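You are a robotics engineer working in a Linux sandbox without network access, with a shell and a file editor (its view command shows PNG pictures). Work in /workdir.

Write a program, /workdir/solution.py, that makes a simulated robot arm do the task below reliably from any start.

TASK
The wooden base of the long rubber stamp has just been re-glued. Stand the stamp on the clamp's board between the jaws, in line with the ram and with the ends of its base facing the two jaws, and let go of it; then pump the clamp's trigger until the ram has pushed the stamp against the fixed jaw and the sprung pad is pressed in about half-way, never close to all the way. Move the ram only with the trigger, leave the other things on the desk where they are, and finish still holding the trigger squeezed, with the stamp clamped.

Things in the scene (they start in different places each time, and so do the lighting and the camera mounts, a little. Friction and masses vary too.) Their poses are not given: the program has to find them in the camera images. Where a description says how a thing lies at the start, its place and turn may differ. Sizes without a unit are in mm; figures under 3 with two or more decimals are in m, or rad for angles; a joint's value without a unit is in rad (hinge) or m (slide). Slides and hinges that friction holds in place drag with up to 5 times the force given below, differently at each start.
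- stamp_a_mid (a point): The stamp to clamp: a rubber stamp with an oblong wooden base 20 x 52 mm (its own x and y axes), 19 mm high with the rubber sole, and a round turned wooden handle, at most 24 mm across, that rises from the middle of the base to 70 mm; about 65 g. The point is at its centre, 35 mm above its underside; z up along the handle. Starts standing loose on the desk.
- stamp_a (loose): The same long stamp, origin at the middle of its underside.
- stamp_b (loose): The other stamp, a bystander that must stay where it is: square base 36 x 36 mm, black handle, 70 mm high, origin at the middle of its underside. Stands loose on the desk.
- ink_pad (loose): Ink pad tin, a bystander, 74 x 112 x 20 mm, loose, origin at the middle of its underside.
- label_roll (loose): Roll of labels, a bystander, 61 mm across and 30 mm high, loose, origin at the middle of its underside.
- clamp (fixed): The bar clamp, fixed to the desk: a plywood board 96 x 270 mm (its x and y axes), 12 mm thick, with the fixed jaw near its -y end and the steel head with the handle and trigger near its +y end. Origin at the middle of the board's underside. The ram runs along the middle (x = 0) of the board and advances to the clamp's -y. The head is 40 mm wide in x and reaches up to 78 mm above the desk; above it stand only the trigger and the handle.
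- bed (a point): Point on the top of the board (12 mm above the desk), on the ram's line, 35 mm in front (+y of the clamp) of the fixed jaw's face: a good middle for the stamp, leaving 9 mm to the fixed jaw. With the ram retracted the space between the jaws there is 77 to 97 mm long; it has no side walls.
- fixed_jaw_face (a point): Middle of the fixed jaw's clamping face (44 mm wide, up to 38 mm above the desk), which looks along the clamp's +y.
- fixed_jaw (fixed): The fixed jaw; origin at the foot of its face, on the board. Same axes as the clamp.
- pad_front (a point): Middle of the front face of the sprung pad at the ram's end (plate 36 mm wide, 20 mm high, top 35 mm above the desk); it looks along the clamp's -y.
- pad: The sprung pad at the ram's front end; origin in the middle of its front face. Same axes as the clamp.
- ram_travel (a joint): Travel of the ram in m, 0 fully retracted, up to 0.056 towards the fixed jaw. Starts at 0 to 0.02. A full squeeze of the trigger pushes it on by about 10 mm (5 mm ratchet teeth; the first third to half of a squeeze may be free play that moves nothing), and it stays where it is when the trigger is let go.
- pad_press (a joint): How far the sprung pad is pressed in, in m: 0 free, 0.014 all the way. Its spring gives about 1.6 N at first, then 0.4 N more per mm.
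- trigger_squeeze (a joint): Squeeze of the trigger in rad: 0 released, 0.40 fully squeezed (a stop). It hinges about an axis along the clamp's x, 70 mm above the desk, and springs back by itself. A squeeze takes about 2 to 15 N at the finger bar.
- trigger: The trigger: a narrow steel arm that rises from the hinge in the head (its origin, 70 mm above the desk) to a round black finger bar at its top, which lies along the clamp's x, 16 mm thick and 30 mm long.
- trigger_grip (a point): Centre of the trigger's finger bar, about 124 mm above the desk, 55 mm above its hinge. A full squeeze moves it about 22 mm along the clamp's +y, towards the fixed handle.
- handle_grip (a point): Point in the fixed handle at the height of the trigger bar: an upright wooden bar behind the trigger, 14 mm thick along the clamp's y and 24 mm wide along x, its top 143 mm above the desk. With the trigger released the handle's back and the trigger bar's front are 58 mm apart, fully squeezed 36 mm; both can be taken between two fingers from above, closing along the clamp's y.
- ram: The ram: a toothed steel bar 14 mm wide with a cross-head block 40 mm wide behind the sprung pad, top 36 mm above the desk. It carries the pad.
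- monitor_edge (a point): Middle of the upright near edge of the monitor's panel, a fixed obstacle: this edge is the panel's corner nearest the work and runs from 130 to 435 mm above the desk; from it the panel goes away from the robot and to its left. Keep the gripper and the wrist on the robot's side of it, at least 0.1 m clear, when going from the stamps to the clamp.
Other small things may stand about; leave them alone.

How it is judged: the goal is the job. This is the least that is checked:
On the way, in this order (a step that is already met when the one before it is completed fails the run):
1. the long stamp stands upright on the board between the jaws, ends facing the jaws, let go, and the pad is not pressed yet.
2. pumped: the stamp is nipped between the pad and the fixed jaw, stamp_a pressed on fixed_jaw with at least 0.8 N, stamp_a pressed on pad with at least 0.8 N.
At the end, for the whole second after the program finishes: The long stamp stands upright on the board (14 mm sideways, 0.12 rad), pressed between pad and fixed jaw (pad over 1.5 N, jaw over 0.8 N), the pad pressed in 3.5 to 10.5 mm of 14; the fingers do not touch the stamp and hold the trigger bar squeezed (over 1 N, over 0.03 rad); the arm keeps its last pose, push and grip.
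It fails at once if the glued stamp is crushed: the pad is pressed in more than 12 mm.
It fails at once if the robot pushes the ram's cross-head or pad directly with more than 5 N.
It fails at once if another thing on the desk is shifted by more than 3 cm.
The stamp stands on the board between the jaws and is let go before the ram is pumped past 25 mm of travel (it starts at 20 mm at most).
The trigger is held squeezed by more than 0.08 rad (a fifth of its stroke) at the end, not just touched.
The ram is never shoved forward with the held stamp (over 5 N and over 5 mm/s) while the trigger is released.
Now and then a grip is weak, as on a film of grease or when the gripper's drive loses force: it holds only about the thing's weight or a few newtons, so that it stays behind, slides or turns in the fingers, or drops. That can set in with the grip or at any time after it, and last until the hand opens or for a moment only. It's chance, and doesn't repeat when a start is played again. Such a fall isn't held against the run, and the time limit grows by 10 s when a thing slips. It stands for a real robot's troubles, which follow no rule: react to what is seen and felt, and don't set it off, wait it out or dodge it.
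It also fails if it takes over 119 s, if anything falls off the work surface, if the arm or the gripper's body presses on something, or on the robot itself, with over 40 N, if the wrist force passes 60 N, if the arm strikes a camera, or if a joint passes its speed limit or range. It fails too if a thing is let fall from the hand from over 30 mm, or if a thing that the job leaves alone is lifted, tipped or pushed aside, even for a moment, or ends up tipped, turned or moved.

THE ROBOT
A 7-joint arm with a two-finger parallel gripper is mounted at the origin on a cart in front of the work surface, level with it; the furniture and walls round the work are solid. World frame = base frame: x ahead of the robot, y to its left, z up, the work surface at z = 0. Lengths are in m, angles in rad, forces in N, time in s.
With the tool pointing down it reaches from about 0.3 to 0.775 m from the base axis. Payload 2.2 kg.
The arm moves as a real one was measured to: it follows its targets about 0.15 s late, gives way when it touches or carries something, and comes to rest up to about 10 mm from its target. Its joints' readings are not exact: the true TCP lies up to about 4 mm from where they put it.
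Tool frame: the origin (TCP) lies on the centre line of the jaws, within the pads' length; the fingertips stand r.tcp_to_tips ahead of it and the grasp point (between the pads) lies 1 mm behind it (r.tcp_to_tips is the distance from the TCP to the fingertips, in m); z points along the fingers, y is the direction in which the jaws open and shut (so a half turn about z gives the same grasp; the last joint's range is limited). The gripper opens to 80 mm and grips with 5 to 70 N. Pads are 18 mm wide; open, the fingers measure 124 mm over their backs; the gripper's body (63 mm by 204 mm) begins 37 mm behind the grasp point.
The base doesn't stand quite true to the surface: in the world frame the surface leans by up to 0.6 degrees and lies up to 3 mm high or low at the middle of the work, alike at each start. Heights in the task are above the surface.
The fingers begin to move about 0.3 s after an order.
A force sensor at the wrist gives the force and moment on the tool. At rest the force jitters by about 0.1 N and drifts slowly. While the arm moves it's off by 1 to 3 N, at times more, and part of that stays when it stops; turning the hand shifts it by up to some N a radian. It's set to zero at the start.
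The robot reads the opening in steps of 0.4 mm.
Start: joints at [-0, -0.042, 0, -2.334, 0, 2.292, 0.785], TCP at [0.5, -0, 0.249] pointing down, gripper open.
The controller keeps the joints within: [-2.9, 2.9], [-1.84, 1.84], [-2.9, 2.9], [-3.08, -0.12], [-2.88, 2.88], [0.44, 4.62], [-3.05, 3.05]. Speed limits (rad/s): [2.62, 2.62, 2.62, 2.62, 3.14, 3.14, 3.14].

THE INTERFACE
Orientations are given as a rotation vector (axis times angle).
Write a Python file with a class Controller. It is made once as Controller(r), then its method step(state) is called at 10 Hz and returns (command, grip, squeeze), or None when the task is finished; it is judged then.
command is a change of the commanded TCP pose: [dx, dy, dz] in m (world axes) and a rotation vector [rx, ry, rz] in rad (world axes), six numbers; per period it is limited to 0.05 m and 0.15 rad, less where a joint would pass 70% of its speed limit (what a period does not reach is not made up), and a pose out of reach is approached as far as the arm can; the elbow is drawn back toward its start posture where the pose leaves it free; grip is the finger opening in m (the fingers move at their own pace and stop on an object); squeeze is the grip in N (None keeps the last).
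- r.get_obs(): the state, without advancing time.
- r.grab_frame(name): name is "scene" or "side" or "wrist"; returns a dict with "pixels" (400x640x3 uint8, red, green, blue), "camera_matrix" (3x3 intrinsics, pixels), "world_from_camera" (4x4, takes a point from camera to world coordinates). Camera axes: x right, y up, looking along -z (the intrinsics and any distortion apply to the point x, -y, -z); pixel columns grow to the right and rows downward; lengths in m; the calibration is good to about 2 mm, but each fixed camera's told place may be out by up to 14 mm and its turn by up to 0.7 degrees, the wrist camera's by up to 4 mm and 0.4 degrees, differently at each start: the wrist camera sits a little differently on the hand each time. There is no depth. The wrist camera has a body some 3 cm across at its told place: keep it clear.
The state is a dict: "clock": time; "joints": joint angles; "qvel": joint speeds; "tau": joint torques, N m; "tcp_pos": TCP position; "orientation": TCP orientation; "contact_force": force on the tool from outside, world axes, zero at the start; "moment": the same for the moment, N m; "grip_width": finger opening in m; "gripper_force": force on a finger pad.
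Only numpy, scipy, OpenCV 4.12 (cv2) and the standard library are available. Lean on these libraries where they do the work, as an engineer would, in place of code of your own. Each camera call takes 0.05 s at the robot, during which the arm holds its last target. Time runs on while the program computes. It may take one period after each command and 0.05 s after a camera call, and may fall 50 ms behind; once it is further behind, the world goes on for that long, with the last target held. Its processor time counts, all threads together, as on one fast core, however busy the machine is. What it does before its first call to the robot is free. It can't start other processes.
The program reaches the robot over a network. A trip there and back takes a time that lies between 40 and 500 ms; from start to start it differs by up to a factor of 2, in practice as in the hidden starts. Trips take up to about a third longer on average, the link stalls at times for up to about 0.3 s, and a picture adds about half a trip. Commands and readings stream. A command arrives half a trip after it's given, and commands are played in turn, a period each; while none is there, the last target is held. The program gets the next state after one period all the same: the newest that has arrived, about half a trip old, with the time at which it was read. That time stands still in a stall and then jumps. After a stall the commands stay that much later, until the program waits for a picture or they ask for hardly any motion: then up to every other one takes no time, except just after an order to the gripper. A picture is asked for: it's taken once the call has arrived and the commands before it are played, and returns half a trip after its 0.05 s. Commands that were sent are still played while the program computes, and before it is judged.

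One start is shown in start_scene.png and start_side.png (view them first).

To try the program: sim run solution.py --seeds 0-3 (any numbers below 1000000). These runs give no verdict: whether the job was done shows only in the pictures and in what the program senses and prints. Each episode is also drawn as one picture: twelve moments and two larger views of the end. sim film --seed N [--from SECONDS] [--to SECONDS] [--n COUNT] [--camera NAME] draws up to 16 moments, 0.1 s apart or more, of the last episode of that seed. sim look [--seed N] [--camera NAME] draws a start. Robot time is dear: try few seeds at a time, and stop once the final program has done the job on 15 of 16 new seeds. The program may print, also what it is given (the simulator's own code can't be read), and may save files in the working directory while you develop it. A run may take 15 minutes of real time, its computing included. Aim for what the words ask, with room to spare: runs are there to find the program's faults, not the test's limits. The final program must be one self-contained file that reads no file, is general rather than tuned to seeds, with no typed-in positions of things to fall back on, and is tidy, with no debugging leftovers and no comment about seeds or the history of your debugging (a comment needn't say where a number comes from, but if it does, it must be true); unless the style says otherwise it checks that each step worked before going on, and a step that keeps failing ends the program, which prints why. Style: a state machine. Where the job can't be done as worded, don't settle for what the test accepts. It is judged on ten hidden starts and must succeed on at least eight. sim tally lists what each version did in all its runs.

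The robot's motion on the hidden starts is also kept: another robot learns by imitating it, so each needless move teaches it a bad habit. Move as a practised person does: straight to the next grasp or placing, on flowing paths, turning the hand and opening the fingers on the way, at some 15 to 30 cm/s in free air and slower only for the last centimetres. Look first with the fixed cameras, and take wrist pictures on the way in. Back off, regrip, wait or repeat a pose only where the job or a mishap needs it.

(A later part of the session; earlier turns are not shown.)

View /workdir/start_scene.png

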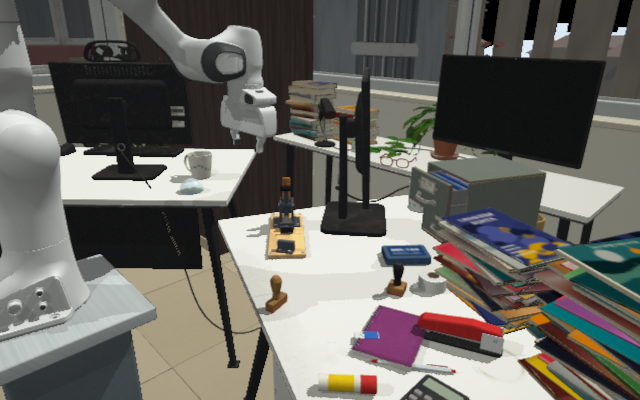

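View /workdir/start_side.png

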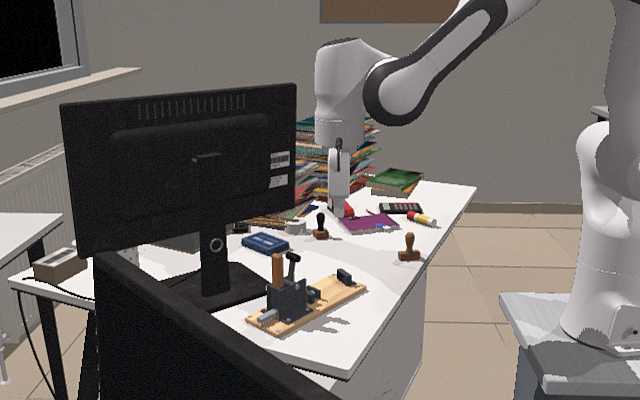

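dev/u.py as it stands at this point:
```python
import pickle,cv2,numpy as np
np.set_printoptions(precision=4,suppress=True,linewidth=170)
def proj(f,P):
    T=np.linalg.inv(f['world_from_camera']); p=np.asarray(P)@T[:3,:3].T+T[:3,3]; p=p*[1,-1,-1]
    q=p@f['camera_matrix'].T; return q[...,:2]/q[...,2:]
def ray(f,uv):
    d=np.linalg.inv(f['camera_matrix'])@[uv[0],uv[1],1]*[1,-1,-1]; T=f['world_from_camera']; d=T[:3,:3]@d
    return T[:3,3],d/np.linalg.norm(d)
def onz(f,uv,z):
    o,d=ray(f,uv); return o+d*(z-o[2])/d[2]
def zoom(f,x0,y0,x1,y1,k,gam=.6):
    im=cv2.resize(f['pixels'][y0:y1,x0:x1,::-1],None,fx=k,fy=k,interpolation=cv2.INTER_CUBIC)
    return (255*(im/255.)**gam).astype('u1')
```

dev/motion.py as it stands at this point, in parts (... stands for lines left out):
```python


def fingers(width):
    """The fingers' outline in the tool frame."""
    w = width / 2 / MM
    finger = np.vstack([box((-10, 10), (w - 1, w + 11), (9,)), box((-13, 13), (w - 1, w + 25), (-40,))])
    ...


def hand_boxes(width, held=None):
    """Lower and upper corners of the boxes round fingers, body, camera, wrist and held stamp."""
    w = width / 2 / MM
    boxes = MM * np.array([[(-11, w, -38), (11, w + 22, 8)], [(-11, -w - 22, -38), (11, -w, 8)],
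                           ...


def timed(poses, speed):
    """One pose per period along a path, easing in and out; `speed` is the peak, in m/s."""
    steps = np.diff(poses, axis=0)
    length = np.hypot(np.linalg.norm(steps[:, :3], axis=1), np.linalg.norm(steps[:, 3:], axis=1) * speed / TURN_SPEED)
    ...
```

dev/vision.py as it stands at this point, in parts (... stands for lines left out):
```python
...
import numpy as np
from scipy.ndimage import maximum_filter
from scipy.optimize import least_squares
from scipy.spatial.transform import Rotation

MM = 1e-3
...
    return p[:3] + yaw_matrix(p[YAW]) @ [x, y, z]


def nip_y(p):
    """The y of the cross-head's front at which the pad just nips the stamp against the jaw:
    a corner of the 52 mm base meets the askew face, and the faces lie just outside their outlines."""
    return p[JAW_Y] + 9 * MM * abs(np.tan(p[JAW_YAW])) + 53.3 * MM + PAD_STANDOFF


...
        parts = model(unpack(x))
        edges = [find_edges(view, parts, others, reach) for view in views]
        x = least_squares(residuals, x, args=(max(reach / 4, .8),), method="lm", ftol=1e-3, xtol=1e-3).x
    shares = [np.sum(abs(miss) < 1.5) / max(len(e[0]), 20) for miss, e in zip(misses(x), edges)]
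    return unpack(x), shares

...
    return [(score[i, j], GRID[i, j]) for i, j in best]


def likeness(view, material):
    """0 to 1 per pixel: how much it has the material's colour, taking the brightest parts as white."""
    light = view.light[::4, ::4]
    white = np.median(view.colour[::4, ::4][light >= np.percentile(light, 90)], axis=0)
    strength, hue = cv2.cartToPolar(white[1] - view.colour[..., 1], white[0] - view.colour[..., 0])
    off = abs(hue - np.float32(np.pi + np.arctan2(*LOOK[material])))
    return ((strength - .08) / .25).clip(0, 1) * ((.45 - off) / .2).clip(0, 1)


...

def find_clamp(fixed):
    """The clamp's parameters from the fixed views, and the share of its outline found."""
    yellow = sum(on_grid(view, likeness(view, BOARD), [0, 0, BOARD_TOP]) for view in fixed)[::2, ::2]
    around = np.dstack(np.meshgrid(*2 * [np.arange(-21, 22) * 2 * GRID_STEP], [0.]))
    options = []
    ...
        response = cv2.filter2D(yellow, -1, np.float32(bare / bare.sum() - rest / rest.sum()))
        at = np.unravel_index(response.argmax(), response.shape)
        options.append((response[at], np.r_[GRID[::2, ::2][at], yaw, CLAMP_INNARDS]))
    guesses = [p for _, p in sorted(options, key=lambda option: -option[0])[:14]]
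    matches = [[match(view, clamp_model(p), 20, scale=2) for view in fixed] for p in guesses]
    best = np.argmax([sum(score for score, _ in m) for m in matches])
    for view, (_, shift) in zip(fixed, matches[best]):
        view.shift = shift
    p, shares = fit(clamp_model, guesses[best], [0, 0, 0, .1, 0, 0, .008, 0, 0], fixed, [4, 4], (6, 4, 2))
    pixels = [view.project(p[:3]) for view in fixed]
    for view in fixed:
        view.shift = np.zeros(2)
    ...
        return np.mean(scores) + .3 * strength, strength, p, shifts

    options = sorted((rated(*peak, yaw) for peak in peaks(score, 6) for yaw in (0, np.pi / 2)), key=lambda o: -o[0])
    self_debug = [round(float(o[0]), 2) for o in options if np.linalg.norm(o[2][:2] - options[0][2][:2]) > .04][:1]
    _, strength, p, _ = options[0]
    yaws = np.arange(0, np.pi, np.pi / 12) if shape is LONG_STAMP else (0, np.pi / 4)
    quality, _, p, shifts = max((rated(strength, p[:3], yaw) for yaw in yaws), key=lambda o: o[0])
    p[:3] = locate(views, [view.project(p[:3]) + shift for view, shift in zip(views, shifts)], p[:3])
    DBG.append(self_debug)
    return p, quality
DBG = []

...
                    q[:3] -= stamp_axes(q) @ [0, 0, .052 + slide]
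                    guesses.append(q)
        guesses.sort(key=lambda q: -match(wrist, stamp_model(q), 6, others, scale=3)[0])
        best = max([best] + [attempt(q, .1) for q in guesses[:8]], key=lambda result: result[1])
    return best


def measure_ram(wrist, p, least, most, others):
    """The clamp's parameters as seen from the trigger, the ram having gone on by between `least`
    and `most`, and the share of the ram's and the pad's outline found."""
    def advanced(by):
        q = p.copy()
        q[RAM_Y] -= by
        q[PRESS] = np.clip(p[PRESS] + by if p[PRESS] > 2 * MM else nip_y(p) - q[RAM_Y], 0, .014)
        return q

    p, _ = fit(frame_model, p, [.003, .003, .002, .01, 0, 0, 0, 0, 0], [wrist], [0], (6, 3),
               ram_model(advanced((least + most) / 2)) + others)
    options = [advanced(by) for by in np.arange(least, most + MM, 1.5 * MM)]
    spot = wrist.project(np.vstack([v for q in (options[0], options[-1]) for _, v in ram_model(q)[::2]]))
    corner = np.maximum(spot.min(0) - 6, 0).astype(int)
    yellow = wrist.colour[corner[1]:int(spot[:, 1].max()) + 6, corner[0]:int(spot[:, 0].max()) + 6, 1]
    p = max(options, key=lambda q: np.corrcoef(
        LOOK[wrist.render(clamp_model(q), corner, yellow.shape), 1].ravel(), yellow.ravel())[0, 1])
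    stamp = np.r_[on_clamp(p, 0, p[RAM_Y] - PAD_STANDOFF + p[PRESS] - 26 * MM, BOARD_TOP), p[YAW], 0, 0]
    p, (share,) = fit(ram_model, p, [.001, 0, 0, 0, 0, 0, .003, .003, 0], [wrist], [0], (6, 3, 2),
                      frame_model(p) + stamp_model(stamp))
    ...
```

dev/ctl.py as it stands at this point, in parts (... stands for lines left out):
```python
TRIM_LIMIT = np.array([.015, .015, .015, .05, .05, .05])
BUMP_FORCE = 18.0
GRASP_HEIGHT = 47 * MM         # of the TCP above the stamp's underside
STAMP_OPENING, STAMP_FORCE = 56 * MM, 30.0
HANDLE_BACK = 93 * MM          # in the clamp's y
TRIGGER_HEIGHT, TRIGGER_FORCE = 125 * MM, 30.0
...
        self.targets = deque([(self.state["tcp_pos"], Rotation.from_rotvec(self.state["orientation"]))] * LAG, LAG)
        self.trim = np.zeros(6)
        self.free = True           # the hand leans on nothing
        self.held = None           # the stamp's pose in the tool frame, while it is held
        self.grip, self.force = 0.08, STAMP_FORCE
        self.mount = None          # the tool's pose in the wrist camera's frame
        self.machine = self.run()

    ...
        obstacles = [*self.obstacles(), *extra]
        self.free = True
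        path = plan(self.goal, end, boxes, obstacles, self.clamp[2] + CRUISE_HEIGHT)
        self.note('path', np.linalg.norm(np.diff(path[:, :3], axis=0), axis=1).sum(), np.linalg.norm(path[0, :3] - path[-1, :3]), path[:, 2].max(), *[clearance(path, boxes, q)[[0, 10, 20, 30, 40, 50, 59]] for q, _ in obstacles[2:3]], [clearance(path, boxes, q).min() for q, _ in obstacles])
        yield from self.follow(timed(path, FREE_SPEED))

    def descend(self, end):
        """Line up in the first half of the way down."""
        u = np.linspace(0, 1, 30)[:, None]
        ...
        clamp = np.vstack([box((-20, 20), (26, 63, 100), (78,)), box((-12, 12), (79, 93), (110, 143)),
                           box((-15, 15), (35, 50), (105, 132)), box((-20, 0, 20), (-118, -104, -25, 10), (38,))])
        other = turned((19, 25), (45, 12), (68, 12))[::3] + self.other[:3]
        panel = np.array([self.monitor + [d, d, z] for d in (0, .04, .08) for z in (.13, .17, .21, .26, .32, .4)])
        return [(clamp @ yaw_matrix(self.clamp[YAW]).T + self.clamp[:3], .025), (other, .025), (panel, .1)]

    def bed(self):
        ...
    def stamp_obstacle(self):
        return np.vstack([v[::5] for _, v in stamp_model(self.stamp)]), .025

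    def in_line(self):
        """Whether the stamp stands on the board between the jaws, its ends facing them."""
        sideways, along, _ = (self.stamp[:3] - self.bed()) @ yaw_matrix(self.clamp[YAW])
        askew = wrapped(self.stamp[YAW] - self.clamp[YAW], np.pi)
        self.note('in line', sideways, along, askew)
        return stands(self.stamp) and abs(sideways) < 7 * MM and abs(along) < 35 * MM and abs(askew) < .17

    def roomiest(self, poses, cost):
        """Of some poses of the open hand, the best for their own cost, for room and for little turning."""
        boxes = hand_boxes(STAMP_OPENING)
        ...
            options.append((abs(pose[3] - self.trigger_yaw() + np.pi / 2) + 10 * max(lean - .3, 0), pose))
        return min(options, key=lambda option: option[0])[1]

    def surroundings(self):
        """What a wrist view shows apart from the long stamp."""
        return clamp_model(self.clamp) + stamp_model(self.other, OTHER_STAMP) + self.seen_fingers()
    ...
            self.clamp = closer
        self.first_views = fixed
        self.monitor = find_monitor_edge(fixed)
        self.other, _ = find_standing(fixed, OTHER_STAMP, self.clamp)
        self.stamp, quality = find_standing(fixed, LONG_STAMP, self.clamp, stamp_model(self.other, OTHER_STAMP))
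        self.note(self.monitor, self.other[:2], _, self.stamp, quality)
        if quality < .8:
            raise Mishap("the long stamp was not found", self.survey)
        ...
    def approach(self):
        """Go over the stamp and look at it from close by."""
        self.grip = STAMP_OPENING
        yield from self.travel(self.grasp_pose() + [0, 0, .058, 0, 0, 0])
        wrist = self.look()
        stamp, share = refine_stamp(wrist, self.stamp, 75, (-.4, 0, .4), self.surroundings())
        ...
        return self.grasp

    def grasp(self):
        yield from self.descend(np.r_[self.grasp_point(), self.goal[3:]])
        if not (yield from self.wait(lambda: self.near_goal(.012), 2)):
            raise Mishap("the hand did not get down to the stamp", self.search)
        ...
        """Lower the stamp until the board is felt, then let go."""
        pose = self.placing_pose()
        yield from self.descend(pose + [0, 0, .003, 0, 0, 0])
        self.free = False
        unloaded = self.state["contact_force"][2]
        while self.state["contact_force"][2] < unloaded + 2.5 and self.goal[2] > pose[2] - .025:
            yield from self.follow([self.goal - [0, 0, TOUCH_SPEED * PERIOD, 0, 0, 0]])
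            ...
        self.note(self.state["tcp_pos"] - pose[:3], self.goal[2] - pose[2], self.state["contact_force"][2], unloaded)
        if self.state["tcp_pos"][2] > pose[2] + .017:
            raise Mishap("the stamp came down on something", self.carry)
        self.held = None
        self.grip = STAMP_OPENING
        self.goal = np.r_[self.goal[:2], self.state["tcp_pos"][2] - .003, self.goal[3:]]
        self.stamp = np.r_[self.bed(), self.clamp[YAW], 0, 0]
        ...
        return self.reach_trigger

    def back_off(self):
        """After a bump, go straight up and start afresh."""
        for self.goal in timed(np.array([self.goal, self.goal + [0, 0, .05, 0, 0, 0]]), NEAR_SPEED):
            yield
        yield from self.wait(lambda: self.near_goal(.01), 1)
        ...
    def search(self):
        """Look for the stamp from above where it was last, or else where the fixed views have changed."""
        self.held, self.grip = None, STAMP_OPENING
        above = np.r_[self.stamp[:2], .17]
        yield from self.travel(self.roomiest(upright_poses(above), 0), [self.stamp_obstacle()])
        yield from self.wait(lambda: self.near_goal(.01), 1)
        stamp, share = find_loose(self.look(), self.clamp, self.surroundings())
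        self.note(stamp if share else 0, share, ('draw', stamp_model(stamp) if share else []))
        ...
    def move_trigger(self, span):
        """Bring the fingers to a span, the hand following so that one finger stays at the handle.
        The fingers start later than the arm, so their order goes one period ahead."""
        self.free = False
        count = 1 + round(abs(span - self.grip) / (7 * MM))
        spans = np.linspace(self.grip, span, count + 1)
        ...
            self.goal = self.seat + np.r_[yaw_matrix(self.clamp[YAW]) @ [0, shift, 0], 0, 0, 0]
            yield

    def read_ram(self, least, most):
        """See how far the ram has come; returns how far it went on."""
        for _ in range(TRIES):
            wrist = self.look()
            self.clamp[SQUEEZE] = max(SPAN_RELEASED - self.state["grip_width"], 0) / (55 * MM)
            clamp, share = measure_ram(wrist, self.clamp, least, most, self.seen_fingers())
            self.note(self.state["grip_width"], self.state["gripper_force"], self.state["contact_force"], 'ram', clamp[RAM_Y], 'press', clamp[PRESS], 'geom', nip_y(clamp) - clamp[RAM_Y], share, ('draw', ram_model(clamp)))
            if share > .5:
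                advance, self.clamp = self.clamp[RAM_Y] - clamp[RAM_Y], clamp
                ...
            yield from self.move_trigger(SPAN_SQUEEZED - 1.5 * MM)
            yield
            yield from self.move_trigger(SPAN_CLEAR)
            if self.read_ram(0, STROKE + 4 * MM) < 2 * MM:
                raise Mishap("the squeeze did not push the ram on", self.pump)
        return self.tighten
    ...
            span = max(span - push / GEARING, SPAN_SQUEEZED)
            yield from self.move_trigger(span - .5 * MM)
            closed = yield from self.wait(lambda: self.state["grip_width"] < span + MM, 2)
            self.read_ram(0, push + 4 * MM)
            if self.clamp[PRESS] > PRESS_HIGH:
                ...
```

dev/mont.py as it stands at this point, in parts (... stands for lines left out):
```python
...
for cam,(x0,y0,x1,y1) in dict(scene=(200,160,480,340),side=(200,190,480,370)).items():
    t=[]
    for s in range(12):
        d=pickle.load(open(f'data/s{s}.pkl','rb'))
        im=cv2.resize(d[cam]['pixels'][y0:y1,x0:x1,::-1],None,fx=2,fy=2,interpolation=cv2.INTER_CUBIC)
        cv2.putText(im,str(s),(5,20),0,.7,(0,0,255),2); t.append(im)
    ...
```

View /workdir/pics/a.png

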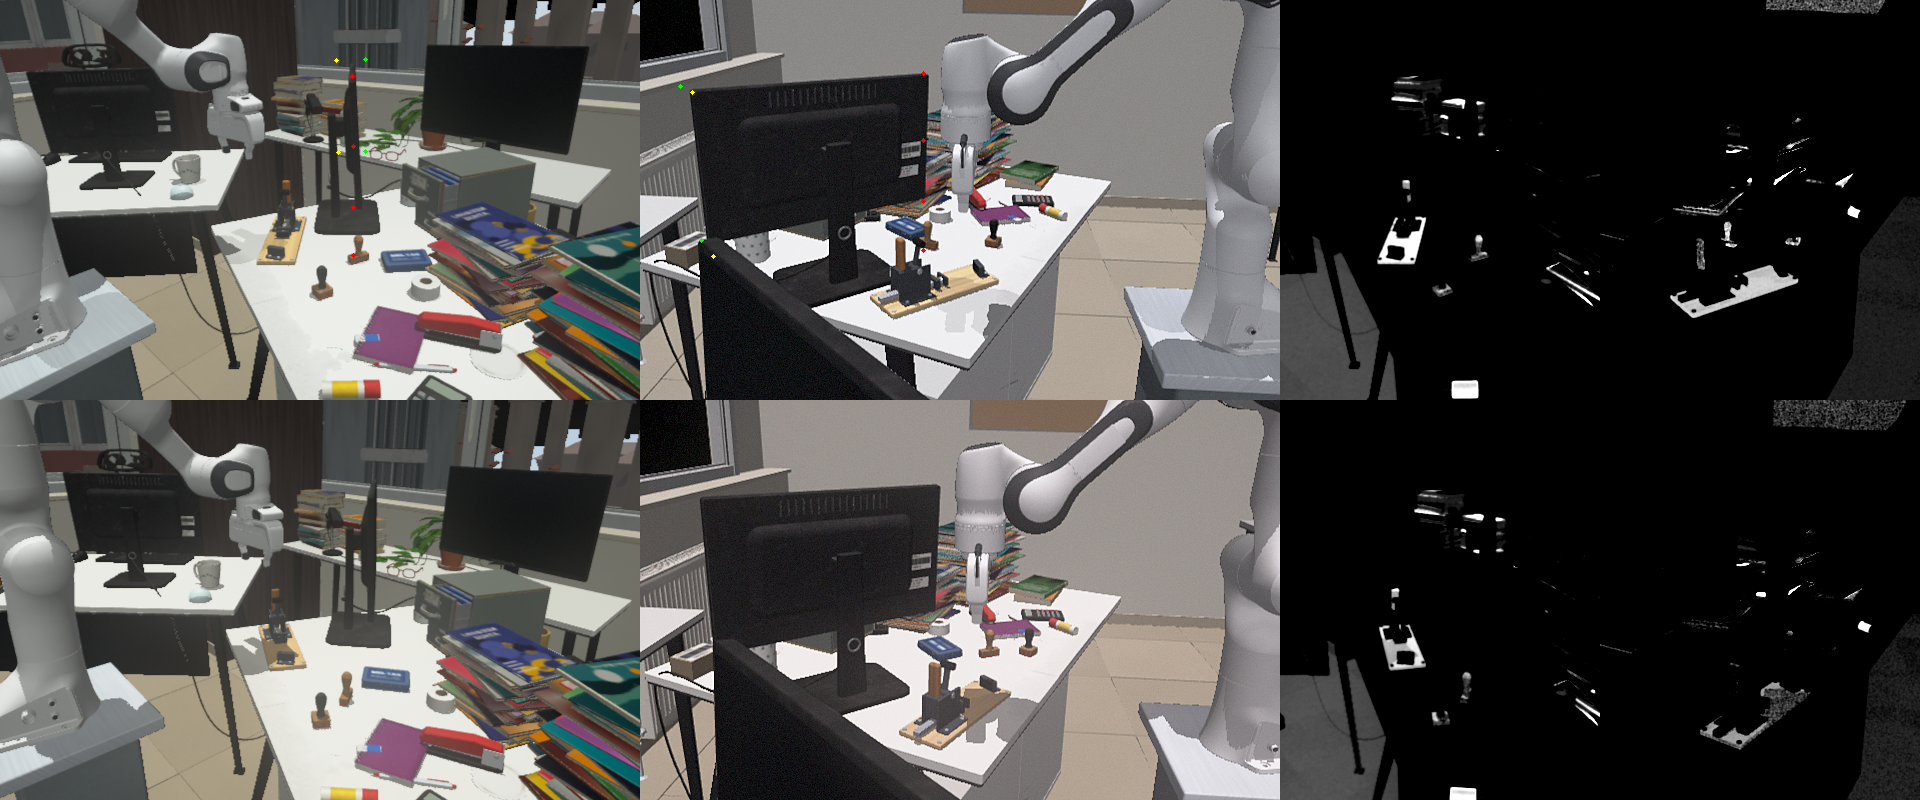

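```bash
cd /workdir; cat > dev/motion.py <<'E'


# ---------------------------------------------------------------- motion planning
# A hand pose is (x, y, z, yaw, pitch, roll), all angles zero when it points down as at the start.
# A positive pitch leans the hand to its camera's side.
PERIOD = 0.1
TURN_SPEED, EASE_TIME = 1.3, 0.45
DOWN = Rotation.from_euler("x", np.pi)
UP = np.array([0, 0, 1.])


def attitude(poses):
    return Rotation.from_euler("ZYX", poses[..., 3:]) * DOWN


def wrapped(angle, period=2 * np.pi):
    return (angle + period / 2) % period - period / 2


def unit(vectors):
    return vectors / np.linalg.norm(vectors, axis=-1, keepdims=True)


def poses_at(position, yaws, pitches=(0,)):
    return np.array([[*position, yaw, pitch, 0] for yaw in yaws for pitch in pitches])


def backed_off(poses, distance):
    """The poses drawn back along the fingers."""
    return np.concatenate([poses[..., :3] - attitude(poses).apply([0, 0, distance]), poses[..., 3:]], axis=-1)


def fingers(width):
    """The fingers' outline in the tool frame."""
    w = width / 2 / MM
    finger = np.vstack([box((-10, 10), (w - 1, w + 11), (9,)), box((-13, 13), (w - 1, w + 25), (-40,))])
    return [(HIDDEN, finger), (HIDDEN, finger * [1, -1, 1])]


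def hand_boxes(width, held=None):
    """Lower and upper corners of the boxes round fingers, body, camera, wrist and held stamp."""
    w = width / 2 / MM
    boxes = MM * np.array([[(-11, w, -38), (11, w + 22, 8)], [(-11, -w - 22, -38), (11, -w, 8)],
                           [(-32, -102, -150), (32, 102, -38)], [(30, -42, -102), (92, -6, -65)],
                           [(-48, -48, -270), (48, 48, -104)]])
    if held is None:
        return boxes
    base = LONG_STAMP[0][1] @ held[:3, :3].T + held[:3, 3]
    return np.r_[boxes, [[base.min(0), base.max(0)]]]


class Arm:
    """Roughly where the arm is for some hand poses, with the elbow up."""

    def __init__(self, poses):
        self.position, self.axes = poses[:, :3], attitude(poses).as_matrix()
        pointing = self.axes[:, :, 2]
        top = self.position - .21 * pointing
        hinge = left = unit(np.cross(UP, top))
        for _ in range(2):
            ahead = unit(np.cross(pointing, hinge))
            wrist = top - .088 * ahead
            out, rise = np.hypot(wrist[:, 0], wrist[:, 1]), wrist[:, 2] - .333
            self.stretch = np.hypot(out, rise)
            slope = np.arctan2(rise, out) - .212 - np.arccos(((.0476 + self.stretch ** 2) / (.786 * self.stretch)).clip(-1, 1))
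            forearm = np.c_[wrist[:, :2] * (np.cos(slope) / out)[:, None], np.sin(slope)]
            hinge = np.cross(forearm, pointing)
            hinge = hinge * np.sign((hinge * left).sum(1, keepdims=True)) + .3 * left
        hinge = np.cross(ahead, pointing)
        # The forearm meets the wrist from the left; balls of 60 mm radius cover both.
        self.balls = np.stack([wrist, wrist + .075 * hinge, wrist + .06 * hinge - .1 * forearm], axis=1)
        turn = np.arctan2((self.axes[:, :, 0] * hinge).sum(1), (self.axes[:, :, 0] * ahead).sum(1))
        self.last_joint = np.pi / 4 - poses[:, 3] - wrapped(turn - poses[:, 3])

    def clearance(self, boxes, points):
        """Per pose, the distance from the hand and the wrist to the nearest of the points."""
        local = ((points - self.position[:, None]) @ self.axes)[:, :, None]
        gap = np.maximum(np.maximum(boxes[:, 0] - local, local - boxes[:, 1]), 0)
        to_balls = cdist(self.balls.reshape(-1, 3), points).reshape(len(local), -1).min(1) - .06
        return np.minimum(np.sqrt(np.einsum("npbi,npbi->npb", gap, gap).min((1, 2))), to_balls.clip(0))


def curve(start, end, shape, count):
    """Poses along a Bezier curve; `shape` holds its inner points' offsets from its ends."""
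    u = np.linspace(0, 1, count)[:, None]
    first, second = start + np.r_[shape[:3], 0, 0, 0], end + np.r_[shape[3:], 0, 0, 0]
    return (1 - u) ** 3 * start + 3 * u * (1 - u) ** 2 * first + 3 * u * u * (1 - u) * second + u ** 3 * end


def plan(start, end, boxes, obstacles, floor):
    """The shortest curve that keeps each obstacle's margin, or opens up to it from ends that do not.

    `obstacles` lists (points, margin); `floor` is the least height of the TCP on the way."""
    def cost(shape):
        poses = curve(start, end, shape, 18)
        arm = Arm(poses)
        near, far = (np.linalg.norm(poses[:, :2] - p[:2], axis=1) for p in (start, end))
        total = np.linalg.norm(np.diff(poses[:, :3], axis=0), axis=1).sum()
        gaps = [(arm.clearance(boxes, points), margin, .3) for points, margin in obstacles]
        for gap, margin, slope in [*gaps, (poses[:, 2], floor, 1.2)]:
            need = np.minimum(margin, np.minimum(gap[0] + slope * near, gap[-1] + slope * far))
            total += .3 * ((need - gap).clip(0) / (gap + .02)).max()
        return total

    inward = unit(-(start[:3] + end[:3]) * [1, 1, 0])
    moves = [np.r_[a * way, b * way] for way in (UP, inward) for a, b in ((1, 1), (1, 0), (0, 1))]
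    shape = np.zeros(6)
    best = cost(shape)
    for step in (.06, .03, .03, .015):
        for move in moves:
            for sign in (1, -1):
                while abs(trial := shape + sign * step * move).max() < .25 and (value := cost(trial)) < best - 1e-3:
                    shape, best = trial, value
    return curve(start, end, shape, 60)


def timed(poses, speed):
    """One pose per period along a path, easing in and out; `speed` is the peak, in m/s."""
    steps = np.diff(poses, axis=0)
    turns = np.hypot(steps[:, 3], 2 * np.linalg.norm(steps[:, 4:], axis=1))
    length = np.r_[0, np.cumsum(np.hypot(np.linalg.norm(steps[:, :3], axis=1), turns * speed / TURN_SPEED) + 1e-9)]
    count = max(3, int(np.ceil((length[-1] / speed + EASE_TIME) / PERIOD)))
    t = (np.arange(count) + .5) * PERIOD
    pace = np.sin(np.pi / 2 * (np.minimum(t, t[::-1]) / EASE_TIME).clip(0, 1)) ** 2
    along = np.cumsum(pace) / pace.sum() * length[-1]
    return np.array([np.interp(along, length, column) for column in poses.T]).T
E
python3 - <<'E'
def rep(s,a,b):
    assert s.count(a)==1,(a,s.count(a)); return s.replace(a,b)
s=open('dev/vision.py').read()
s=rep(s,"from scipy.spatial.transform","from scipy.spatial.distance import cdist\nfrom scipy.spatial.transform")
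s=rep(s,"def likeness(view, material):","def likeness(view, material, tolerance=.45):")
s=rep(s,"((.45 - off) / .2)","((tolerance - off) / .2)")
s=rep(s,"likeness(view, BOARD)","likeness(view, BOARD, .65)")
a=s.index('    guesses = [p for _, p in sorted(options'); b=s.index('    pixels = [view.project(p[:3]) for view in fixed]')
s=s[:a]+'''    guesses = [p for _, p in sorted(options, key=lambda option: -option[0])[:16]]
    matches = [[match(view, clamp_model(p), 24, scale=2) for view in fixed] for p in guesses]
    for best in np.argsort([-sum(score for score, _ in m) for m in matches])[:4]:
        for view, (_, shift) in zip(fixed, matches[best]):
            view.shift = shift
        p, shares = fit(clamp_model, guesses[best], [0, 0, 0, .1, 0, 0, .008, 0, 0], fixed, [4, 4], (6, 4, 2))
        if max(shares) > .65:
            break
'''+s[b:]
s=rep(s,"    self_debug = [round(float(o[0]), 2) for o in options if np.linalg.norm(o[2][:2] - options[0][2][:2]) > .04][:1]\n","")
s=rep(s,"    DBG.append(self_debug)\n","");s=rep(s,"DBG = []\n","")
s=rep(s,"def nip_y(p):","def nip_y(p, stamp_x):")
s=rep(s,"p[JAW_Y] + 9 * MM * abs(np.tan(p[JAW_YAW])) + 53.3 * MM","p[JAW_Y] + stamp_x * np.tan(p[JAW_YAW]) + 10 * MM * abs(np.tan(p[JAW_YAW])) + 53.3 * MM")
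s=rep(s,"def measure_ram(wrist, p, least, most, others):","def measure_ram(wrist, p, most, stamp_x, others):")
s=rep(s,"""gone on by between `least`
    and `most`, and""","""gone on by `most` at
    most, and""")
s=rep(s,"nip_y(p) - q[RAM_Y]","nip_y(p, stamp_x) - q[RAM_Y]")
s=rep(s,"advanced((least + most) / 2)","advanced(most / 2)");s=rep(s,"np.arange(least, most + MM","np.arange(0, most + MM")
s=rep(s,"on_clamp(p, 0, p[RAM_Y]","on_clamp(p, stamp_x, p[RAM_Y]")
s=rep(s,"max(len(e[0]), 20)","max(len(e[0]), 36)")
s=rep(s,'''        best = max([best] + [attempt(q, .1) for q in guesses[:8]], key=lambda result: result[1])
    return best''','''        other = max((attempt(q, .1) for q in guesses[:8]), key=lambda result: result[1])
        if other[1] > .75:
            return other
    return best''')
open('dev/vision.py','w').write(s)

s=open('dev/ctl.py').read()
a=s.index('    def descend'); b=s.index('    def wait')
s=s[:a]+'''    def descend(self, end, direction=-UP):
        """Go in along a direction, lining up in the first half of the way."""
        u = np.linspace(1, 0, 30)[:, None]
        way = self.goal - end
        ahead = np.r_[direction * (way[:3] @ direction), 0, 0, 0]
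        self.trim[:2] = SAG * unit(end[:2])
        yield from self.follow(timed(end + u * ahead + (2 * u - 1).clip(0) ** 2 * (way - ahead), NEAR_SPEED))

'''+s[b:]
s=rep(s,"*[clearance(path, boxes, q)[[0, 10, 20, 30, 40, 50, 59]] for q, _ in obstacles[2:3]], [clearance(path, boxes, q).min() for q, _ in obstacles])","*[Arm(path).clearance(boxes, q)[[0, 10, 20, 30, 40, 50, 59]] for q, _ in obstacles[2:3]], [Arm(path).clearance(boxes, q).min() for q, _ in obstacles])")
s=rep(s,'''        panel = np.array([self.monitor + [d, d, z] for d in (0, .04, .08) for z in (.13, .17, .21, .26, .32, .4)])
''','''        panel = self.monitor + PANEL
''')
s=rep(s,"TRIES = 4\n","""TRIES = 4
YAWS = np.radians(np.arange(-100, 176, 7.5))
# Points on the monitor's panel, from where its edge is seen: the edge, the lower rim and the face.
PANEL = np.array([[-.008, -.008, z] for z in np.linspace(.13, .435, 12)] + [[d, d, .13] for d in (.015, .04, .08)]
                 + [[d, d, z] for d in (.05, .12) for z in (.2, .27, .34)])
""")
a=s.index('    def roomiest'); b=s.index('    def surroundings')
s=s[:a]+'''    def awkwardness(self, poses):
        """A cost for poses of the open hand, in rad of turning: for lack of room and of joint range."""
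        arm, boxes = Arm(poses), hand_boxes(STAMP_OPENING)
        cost = 30 * (abs(arm.last_joint) - 2.7).clip(0) + 100 * (abs(arm.stretch - .47) - .2).clip(0)
        for points, margin in self.obstacles():
            cost += 12 * (1 - arm.clearance(boxes, points) / (.75 * margin)).clip(0) ** 2
        return cost

    def grasp_point(self):
        point = self.stamp[:3] + stamp_axes(self.stamp) @ [0, 0, GRASP_HEIGHT]
        return point if stands(self.stamp) else point + 4 * MM * UP

    def grasp_pose(self):
        """The best grasp with the placing that follows from it. A standing stamp's round handle can
        be taken from any side, the hand leaning only where the monitor leaves no room above it. A
        fallen stamp is taken aslant from its top end, so that it can be righted on the way."""
        if stands(self.stamp):
            poses = poses_at(self.grasp_point(), YAWS, (0, -.3, .3, -.55, .55, -.8))
            cost = 1.5 * (poses[:, 4] != 0) + 2.5 * abs(poses[:, 4])
        else:
            x, y, _ = stamp_axes(self.stamp)[:, 2]
            yaw = np.arctan2(y, x)
            poses = np.r_[poses_at(self.grasp_point(), [yaw - np.pi, yaw + np.pi], (-.75, -.55)),
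                          poses_at(self.grasp_point(), [yaw], (.6,))]
            cost = np.array([0, .5, 0, .5, 1.5])
        to_stamp = stamp_axes(self.stamp).T
        placings, placing_cost = self.placings((poses[:, :3] - self.stamp[:3]) @ to_stamp.T,
                                               Rotation.from_matrix(to_stamp) * attitude(poses), poses[:, 3])
        cost += np.maximum(self.awkwardness(poses), self.awkwardness(backed_off(poses, HOVER)))
        return poses[(cost + placing_cost + abs(poses[:, 3] - self.goal[3])).argmin()]

    def placings(self, positions, turns, yaws):
        """For grasps given in the stamp's frame, with the hand now at `yaws`: the hand's poses that
        stand the stamp on the bed, the better way round, and their costs."""
        options, costs = [], []
        for yaw in (self.clamp[YAW], self.clamp[YAW] + np.pi):
            turn = Rotation.from_euler("z", yaw)
            poses = np.c_[self.bed() + turn.apply(positions), (turn * turns * DOWN).as_euler("ZYX")]
            poses[:, 3] = wrapped(poses[:, 3] - .8) + .8
            options.append(poses)
            costs.append(self.awkwardness(poses) + abs(poses[:, 3] - yaws) + abs(poses[:, 3] - self.trigger_yaw()))
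        return np.where((costs[0] < costs[1])[:, None], *options), np.minimum(*costs)

    def placing_pose(self):
        tool = np.linalg.inv(self.held)
        return self.placings(tool[None, :3, 3], Rotation.from_matrix(tool[None, :3, :3]), self.goal[3])[0][0]

'''+s[b:]
s=rep(s,"placings, placing_cost =","_, placing_cost =")
s=rep(s,"STAMP_OPENING, STAMP_FORCE =","HOVER = 58 * MM                # before the grasp, where the close picture is taken\nSTAMP_OPENING, STAMP_FORCE =")
s=rep(s,"self.grasp_pose() + [0, 0, .058, 0, 0, 0]","backed_off(self.grasp_pose(), HOVER)")
s=rep(s,"self.descend(np.r_[self.grasp_point(), self.goal[3:]])","self.descend(np.r_[self.grasp_point(), self.goal[3:]], attitude(self.goal).apply(UP))")
s=rep(s,'''        self.other, _ = find_standing(fixed, OTHER_STAMP, self.clamp)
        self.stamp, quality = find_standing(fixed, LONG_STAMP, self.clamp, stamp_model(self.other, OTHER_STAMP))
''','''        self.stamp, quality = find_standing(fixed, LONG_STAMP, clamp_model(self.clamp))
        self.other, _ = find_standing(fixed, OTHER_STAMP, clamp_model(self.clamp) + stamp_model(self.stamp))
''')
s=rep(s,'''        self.free = False
        unloaded''','''        unloaded''')
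s=rep(s,'''        self.held = None
        self.grip = STAMP_OPENING
''','''        self.held, self.free, self.grip = None, False, STAMP_OPENING
''')
s=rep(s,'''        above = np.r_[self.stamp[:2], .17]
        yield from self.travel(self.roomiest(upright_poses(above), 0), [self.stamp_obstacle()])
''','''        poses = np.vstack([poses_at([*self.stamp[:2] - back * unit(self.stamp[:2]), .17], YAWS) for back in (0, .04, .08, .12)])
        cost = self.awkwardness(poses) + abs(poses[:, 3] - self.goal[3]) + 25 * np.linalg.norm(poses[:, :2] - self.stamp[:2], axis=1)
        yield from self.travel(poses[cost.argmin()], [self.stamp_obstacle()])
''')
s=rep(s,"def read_ram(self, least, most)","def read_ram(self, most)")
s=rep(s,"measure_ram(wrist, self.clamp, least, most,","measure_ram(wrist, self.clamp, most, self.off_bed()[0],")
s=s.replace("self.read_ram(0, ","self.read_ram(").replace("nip_y(clamp)","nip_y(clamp, self.off_bed()[0])").replace("nip_y(p)","nip_y(p, self.off_bed()[0])")
s=rep(s,"sideways, along, _ = (self.stamp[:3] - self.bed()) @ yaw_matrix(self.clamp[YAW])","sideways, along, _ = self.off_bed()")
s=rep(s,"    def in_line(self):","""    def off_bed(self):
        return (self.stamp[:3] - self.bed()) @ yaw_matrix(self.clamp[YAW])

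    def in_line(self):""")
s=rep(s,"self.goal + [0, 0, .05, 0, 0, 0]]","backed_off(self.goal, .04)]")
s=rep(s,"go straight up and","draw the hand back and")
open('dev/ctl.py','w').write(s)
E
cat > dev/t5.py <<'E'
import sys,time; sys.path.insert(0,'dev')
from u import *
exec(''.join(open(f'dev/{n}.py').read() for n in('vision','motion','ctl')))
class R:
    def __init__(s,d): s.d=d
    def get_obs(s): return s.d['obs']
    def grab_frame(s,n): return s.d[n]
Controller.note=lambda s,*a: None
for s in map(int,sys.argv[1:] or range(40)):
    c=Controller(R(pickle.load(open(f'data/s{s}.pkl','rb'))))
    try: list(c.survey())
    except Mishap as e: print(s,e); continue
    t0=time.process_time(); g=c.grasp_pose(); t1=time.process_time()
    c.held=np.linalg.solve(transform(g[:3],attitude(g).as_matrix()),transform(c.stamp[:3],stamp_axes(c.stamp))); c.goal=g; p=c.placing_pose()
    ob=c.obstacles(); cl=lambda P,h=None:[int(1000*Arm(np.atleast_2d(P)).clearance(hand_boxes(.056 if h is None else .022,h),q).min()) for q,_ in ob]
    st=np.r_[.5,0,.249,0,0,0]; t2=time.process_time()
    P=plan(st,backed_off(g,HOVER),hand_boxes(.056),ob,.095); t3=time.process_time(); Q=plan(g,p+[0,0,.045,0,0,0],hand_boxes(.022,c.held),ob,.095)
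    L=lambda P:'%.2f/%.2f z%.2f'%(np.linalg.norm(np.diff(P[:,:3],axis=0),axis=1).sum(),np.linalg.norm(P[0,:3]-P[-1,:3]),P[:,2].max())
    print(s,'d%.3f'%np.linalg.norm(c.stamp[:2]-c.monitor[:2]),'g',np.degrees(g[3:5]).round(),cl(g),'p',np.degrees(p[3:5]-[c.clamp[3],0]).round(),cl(p),'app',L(P),cl(P),'carry',L(Q),cl(Q,c.held),'trig',cl(c.at_trigger(.036))[2],'t %.2f %.2f'%(t1-t0,t3-t2))
E
OPENBLAS_NUM_THREADS=1 python3 dev/t5.py
```

```text
0 d0.112 g [110.   0.] [73, 12, 18] p [125.   0.] [13, 38, 80] app 0.47/0.42 z0.26 [25, 29, 1] carry 0.25/0.17 z0.15 [19, 7, 16] trig 78 t 0.04 0.07
1 d0.110 g [65.  0.] [140, 52, 40] p [35.  0.] [12, 279, 111] app 0.47/0.40 z0.25 [105, 81, 40] carry 0.38/0.28 z0.16 [19, 52, 40] trig 206 t 0.03 0.07
2 d0.165 g [-32.   0.] [79, 16, 72] p [102.   0.] [19, 180, 108] app 0.42/0.39 z0.25 [73, 36, 72] carry 0.22/0.19 z0.12 [20, 16, 69] trig 150 t 0.04 0.10
3 d0.158 g [20.  0.] [100, 39, 53] p [110.   0.] [17, 209, 94] app 0.43/0.41 z0.25 [89, 56, 53] carry 0.38/0.25 z0.13 [20, 23, 53] trig 174 t 0.03 0.07
4 d0.152 g [-2.  0.] [49, 27, 65] p [147.   0.] [12, 228, 109] app 0.30/0.30 z0.25 [81, 77, 65] carry 0.23/0.17 z0.12 [16, 27, 65] trig 139 t 0.03 0.05
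5 d0.154 g [-2.  0.] [122, 77, 43] p [148.   0.] [12, 350, 111] app 0.51/0.45 z0.25 [108, 106, 43] carry 0.39/0.27 z0.17 [16, 77, 43] trig 148 t 0.03 0.06
6 d0.220 g [42.  0.] [68, 48, 110] p [103.   0.] [20, 71, 74] app 0.49/0.47 z0.25 [60, 69, 98] carry 0.24/0.20 z0.11 [20, 37, 74] trig 123 t 0.03 0.06
7 d0.266 g [-25.   0.] [24, 108, 157] p [110.   0.] [17, 115, 94] app 0.40/0.40 z0.25 [53, 142, 129] carry 0.17/0.13 z0.12 [20, 108, 94] trig 133 t 0.04 0.09
8 d0.237 g [-25.   0.] [95, 46, 133] p [110.   0.] [16, 213, 113] app 0.45/0.44 z0.25 [62, 100, 103] carry 0.28/0.24 z0.12 [20, 46, 102] trig 199 t 0.05 0.08
9 d0.153 g [-2.  0.] [65, 29, 58] p [42.  0.] [13, 33, 122] app 0.48/0.43 z0.25 [43, 40, 57] carry 0.27/0.19 z0.15 [20, 17, 36] trig 157 t 0.05 0.12
10 d0.151 g [-32.   0.] [63, 13, 62] p [103.  -0.] [20, 101, 96] app 0.41/0.38 z0.25 [46, 32, 62] carry 0.16/0.14 z0.12 [20, 16, 59] trig 133 t 0.03 0.07
11 d0.181 g [102.   0.] [121, 43, 69] p [102.   0.] [19, 233, 82] app 0.41/0.38 z0.25 [114, 67, 69] carry 0.31/0.22 z0.13 [20, 35, 69] trig 126 t 0.03 0.06
12 d0.111 g [ 12. -46.] [118, 17, 54] p [118. -46.] [16, 77, 71] app 0.48/0.45 z0.25 [89, 22, 82] carry 0.34/0.27 z0.15 [13, 17, 49] trig 140 t 0.03 0.07
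13 d0.116 g [95.  0.] [92, 16, 35] p [95.  0.] [15, 111, 79] app 0.46/0.41 z0.25 [63, 34, 19] carry 0.24/0.19 z0.14 [20, 16, 12] trig 132 t 0.03 0.07
14 d0.052 g [ 72. -46.] [125, 30, 24] p [103. -46.] [23, 46, 85] app 0.50/0.43 z0.25 [85, 36, 60] carry 0.35/0.24 z0.15 [17, 15, 11] trig 200 t 0.03 0.08
15 d0.111 g [50.  0.] [97, 25, 42] p [110.   0.] [17, 188, 102] app 0.42/0.38 z0.25 [114, 47, 42] carry 0.32/0.23 z0.15 [20, 17, 42] trig 148 t 0.06 0.09
16 d0.088 g [ 12. -17.] [56, 42, 22] p [103. -17.] [21, 21, 78] app 0.48/0.43 z0.25 [38, 35, 16] carry 0.28/0.18 z0.15 [9, 31, 4] trig 90 t 0.05 0.11
17 d0.112 g [35.  0.] [44, 76, 39] p [215.   0.] [12, 86, 112] app 0.38/0.35 z0.25 [66, 95, 39] carry 0.23/0.15 z0.14 [19, 61, 39] trig 149 t 0.04 0.08
18 d0.224 g [102.   0.] [70, 119, 109] p [102.   0.] [20, 178, 93] app 0.35/0.35 z0.25 [93, 139, 99] carry 0.22/0.19 z0.12 [20, 119, 93] trig 138 t 0.04 0.08
19 d0.115 g [-32. -46.] [39, 18, 58] p [103. -46.] [22, 128, 100] app 0.39/0.38 z0.25 [66, 62, 87] carry 0.27/0.22 z0.14 [16, 14, 57] trig 140 t 0.03 0.07
20 d0.291 g [5. 0.] [156, 133, 181] p [110.  -0.] [17, 276, 92] app 0.46/0.46 z0.25 [93, 152, 124] carry 0.34/0.30 z0.12 [20, 128, 93] trig 171 t 0.04 0.09
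21 d0.149 g [102.   0.] [83, 16, 45] p [102.   0.] [20, 52, 95] app 0.51/0.45 z0.25 [51, 32, 45] carry 0.20/0.18 z0.11 [20, 16, 45] trig 90 t 0.04 0.11
22 d0.195 g [-2.  0.] [198, 66, 41] p [147.   0.] [12, 151, 126] app 0.57/0.50 z0.25 [117, 45, 41] carry 0.54/0.35 z0.18 [16, 18, 41] trig 165 t 0.06 0.12
23 d0.105 g [162.   0.] [51, 21, 51] p [148.   0.] [13, 260, 123] app 0.32/0.32 z0.25 [91, 74, 51] carry 0.21/0.19 z0.12 [16, 21, 51] trig 153 t 0.06 0.12
24 d0.091 g [ 58. -32.] [59, 17, 46] p [103. -32.] [23, 71, 100] app 0.47/0.41 z0.25 [57, 37, 70] carry 0.21/0.18 z0.13 [14, 17, 46] trig 150 t 0.03 0.07
25 d0.187 g [-25.   0.] [136, 37, 78] p [110.  -0.] [17, 203, 101] app 0.47/0.44 z0.25 [108, 42, 78] carry 0.39/0.29 z0.16 [20, 23, 57] trig 169 t 0.03 0.06
26 d0.127 g [ 58. -32.] [65, 58, 71] p [ 72. -32.] [20, 56, 73] app 0.53/0.46 z0.25 [73, 49, 97] carry 0.22/0.18 z0.14 [13, 44, 69] trig 107 t 0.03 0.07
27 d0.228 g [102.   0.] [143, 17, 110] p [102.  -0.] [20, 188, 101] app 0.50/0.46 z0.25 [92, 58, 102] carry 0.31/0.26 z0.12 [20, 17, 97] trig 165 t 0.03 0.09
28 d0.021 g [5. 0.] [96, 124, 0] p [110.   0.] [17, 174, 82] app 0.41/0.37 z0.25 [94, 87, 0] carry 0.30/0.21 z0.13 [20, 92, 0] trig 126 t 0.03 0.07
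29 d0.225 g [42.  0.] [99, 51, 149] p [102.   0.] [20, 207, 120] app 0.41/0.41 z0.25 [77, 89, 101] carry 0.25/0.22 z0.12 [20, 51, 103] trig 184 t 0.05 0.11
30 d0.183 g [65.  0.] [68, 31, 78] p [140.   0.] [12, 114, 68] app 0.40/0.37 z0.25 [87, 57, 78] carry 0.21/0.14 z0.12 [19, 20, 69] trig 117 t 0.03 0.06
31 d0.110 g [-10. -46.] [24, 12, 36] p [110. -46.] [20, 32, 76] app 0.46/0.44 z0.25 [26, 58, 59] carry 0.17/0.14 z0.12 [16, 12, 35] trig 50 t 0.05 0.11
32 d0.226 g [-18.   0.] [134, 119, 116] p [147.   0.] [12, 328, 139] app 0.41/0.41 z0.25 [106, 150, 102] carry 0.35/0.29 z0.13 [16, 119, 99] trig 173 t 0.05 0.10
33 d0.104 g [28.  0.] [69, 25, 40] p [133.   0.] [12, 247, 130] app 0.38/0.35 z0.25 [81, 60, 40] carry 0.26/0.20 z0.13 [19, 25, 40] trig 181 t 0.04 0.06
34 d0.165 g [-25. -17.] [146, 28, 51] p [110. -17.] [17, 119, 77] app 0.56/0.48 z0.25 [66, 36, 51] carry 0.36/0.27 z0.17 [7, 21, 34] trig 161 t 0.03 0.07
35 d0.239 g [102.   0.] [214, 38, 122] p [102.   0.] [20, 197, 125] app 0.51/0.47 z0.25 [99, 41, 103] carry 0.40/0.33 z0.14 [20, 31, 100] trig 216 t 0.06 0.11
36 d0.204 g [42.  0.] [59, 103, 118] p [103.  -0.] [20, 204, 97] app 0.37/0.36 z0.25 [73, 127, 104] carry 0.20/0.15 z0.12 [20, 103, 97] trig 165 t 0.05 0.11
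37 d0.151 g [50.  0.] [123, 45, 73] p [110.   0.] [17, 243, 103] app 0.44/0.40 z0.25 [111, 67, 73] carry 0.36/0.25 z0.16 [20, 37, 73] trig 186 t 0.06 0.13
38 d0.294 g [88.  0.] [42, 128, 177] p [103.  -0.] [20, 139, 106] app 0.45/0.45 z0.25 [39, 148, 111] carry 0.16/0.13 z0.12 [20, 128, 106] trig 144 t 0.06 0.12
39 d0.172 g [-2.  0.] [111, 30, 62] p [148.   0.] [12, 236, 166] app 0.40/0.39 z0.25 [83, 49, 62] carry 0.32/0.26 z0.13 [16, 30, 62] trig 203 t 0.03 0.06
```

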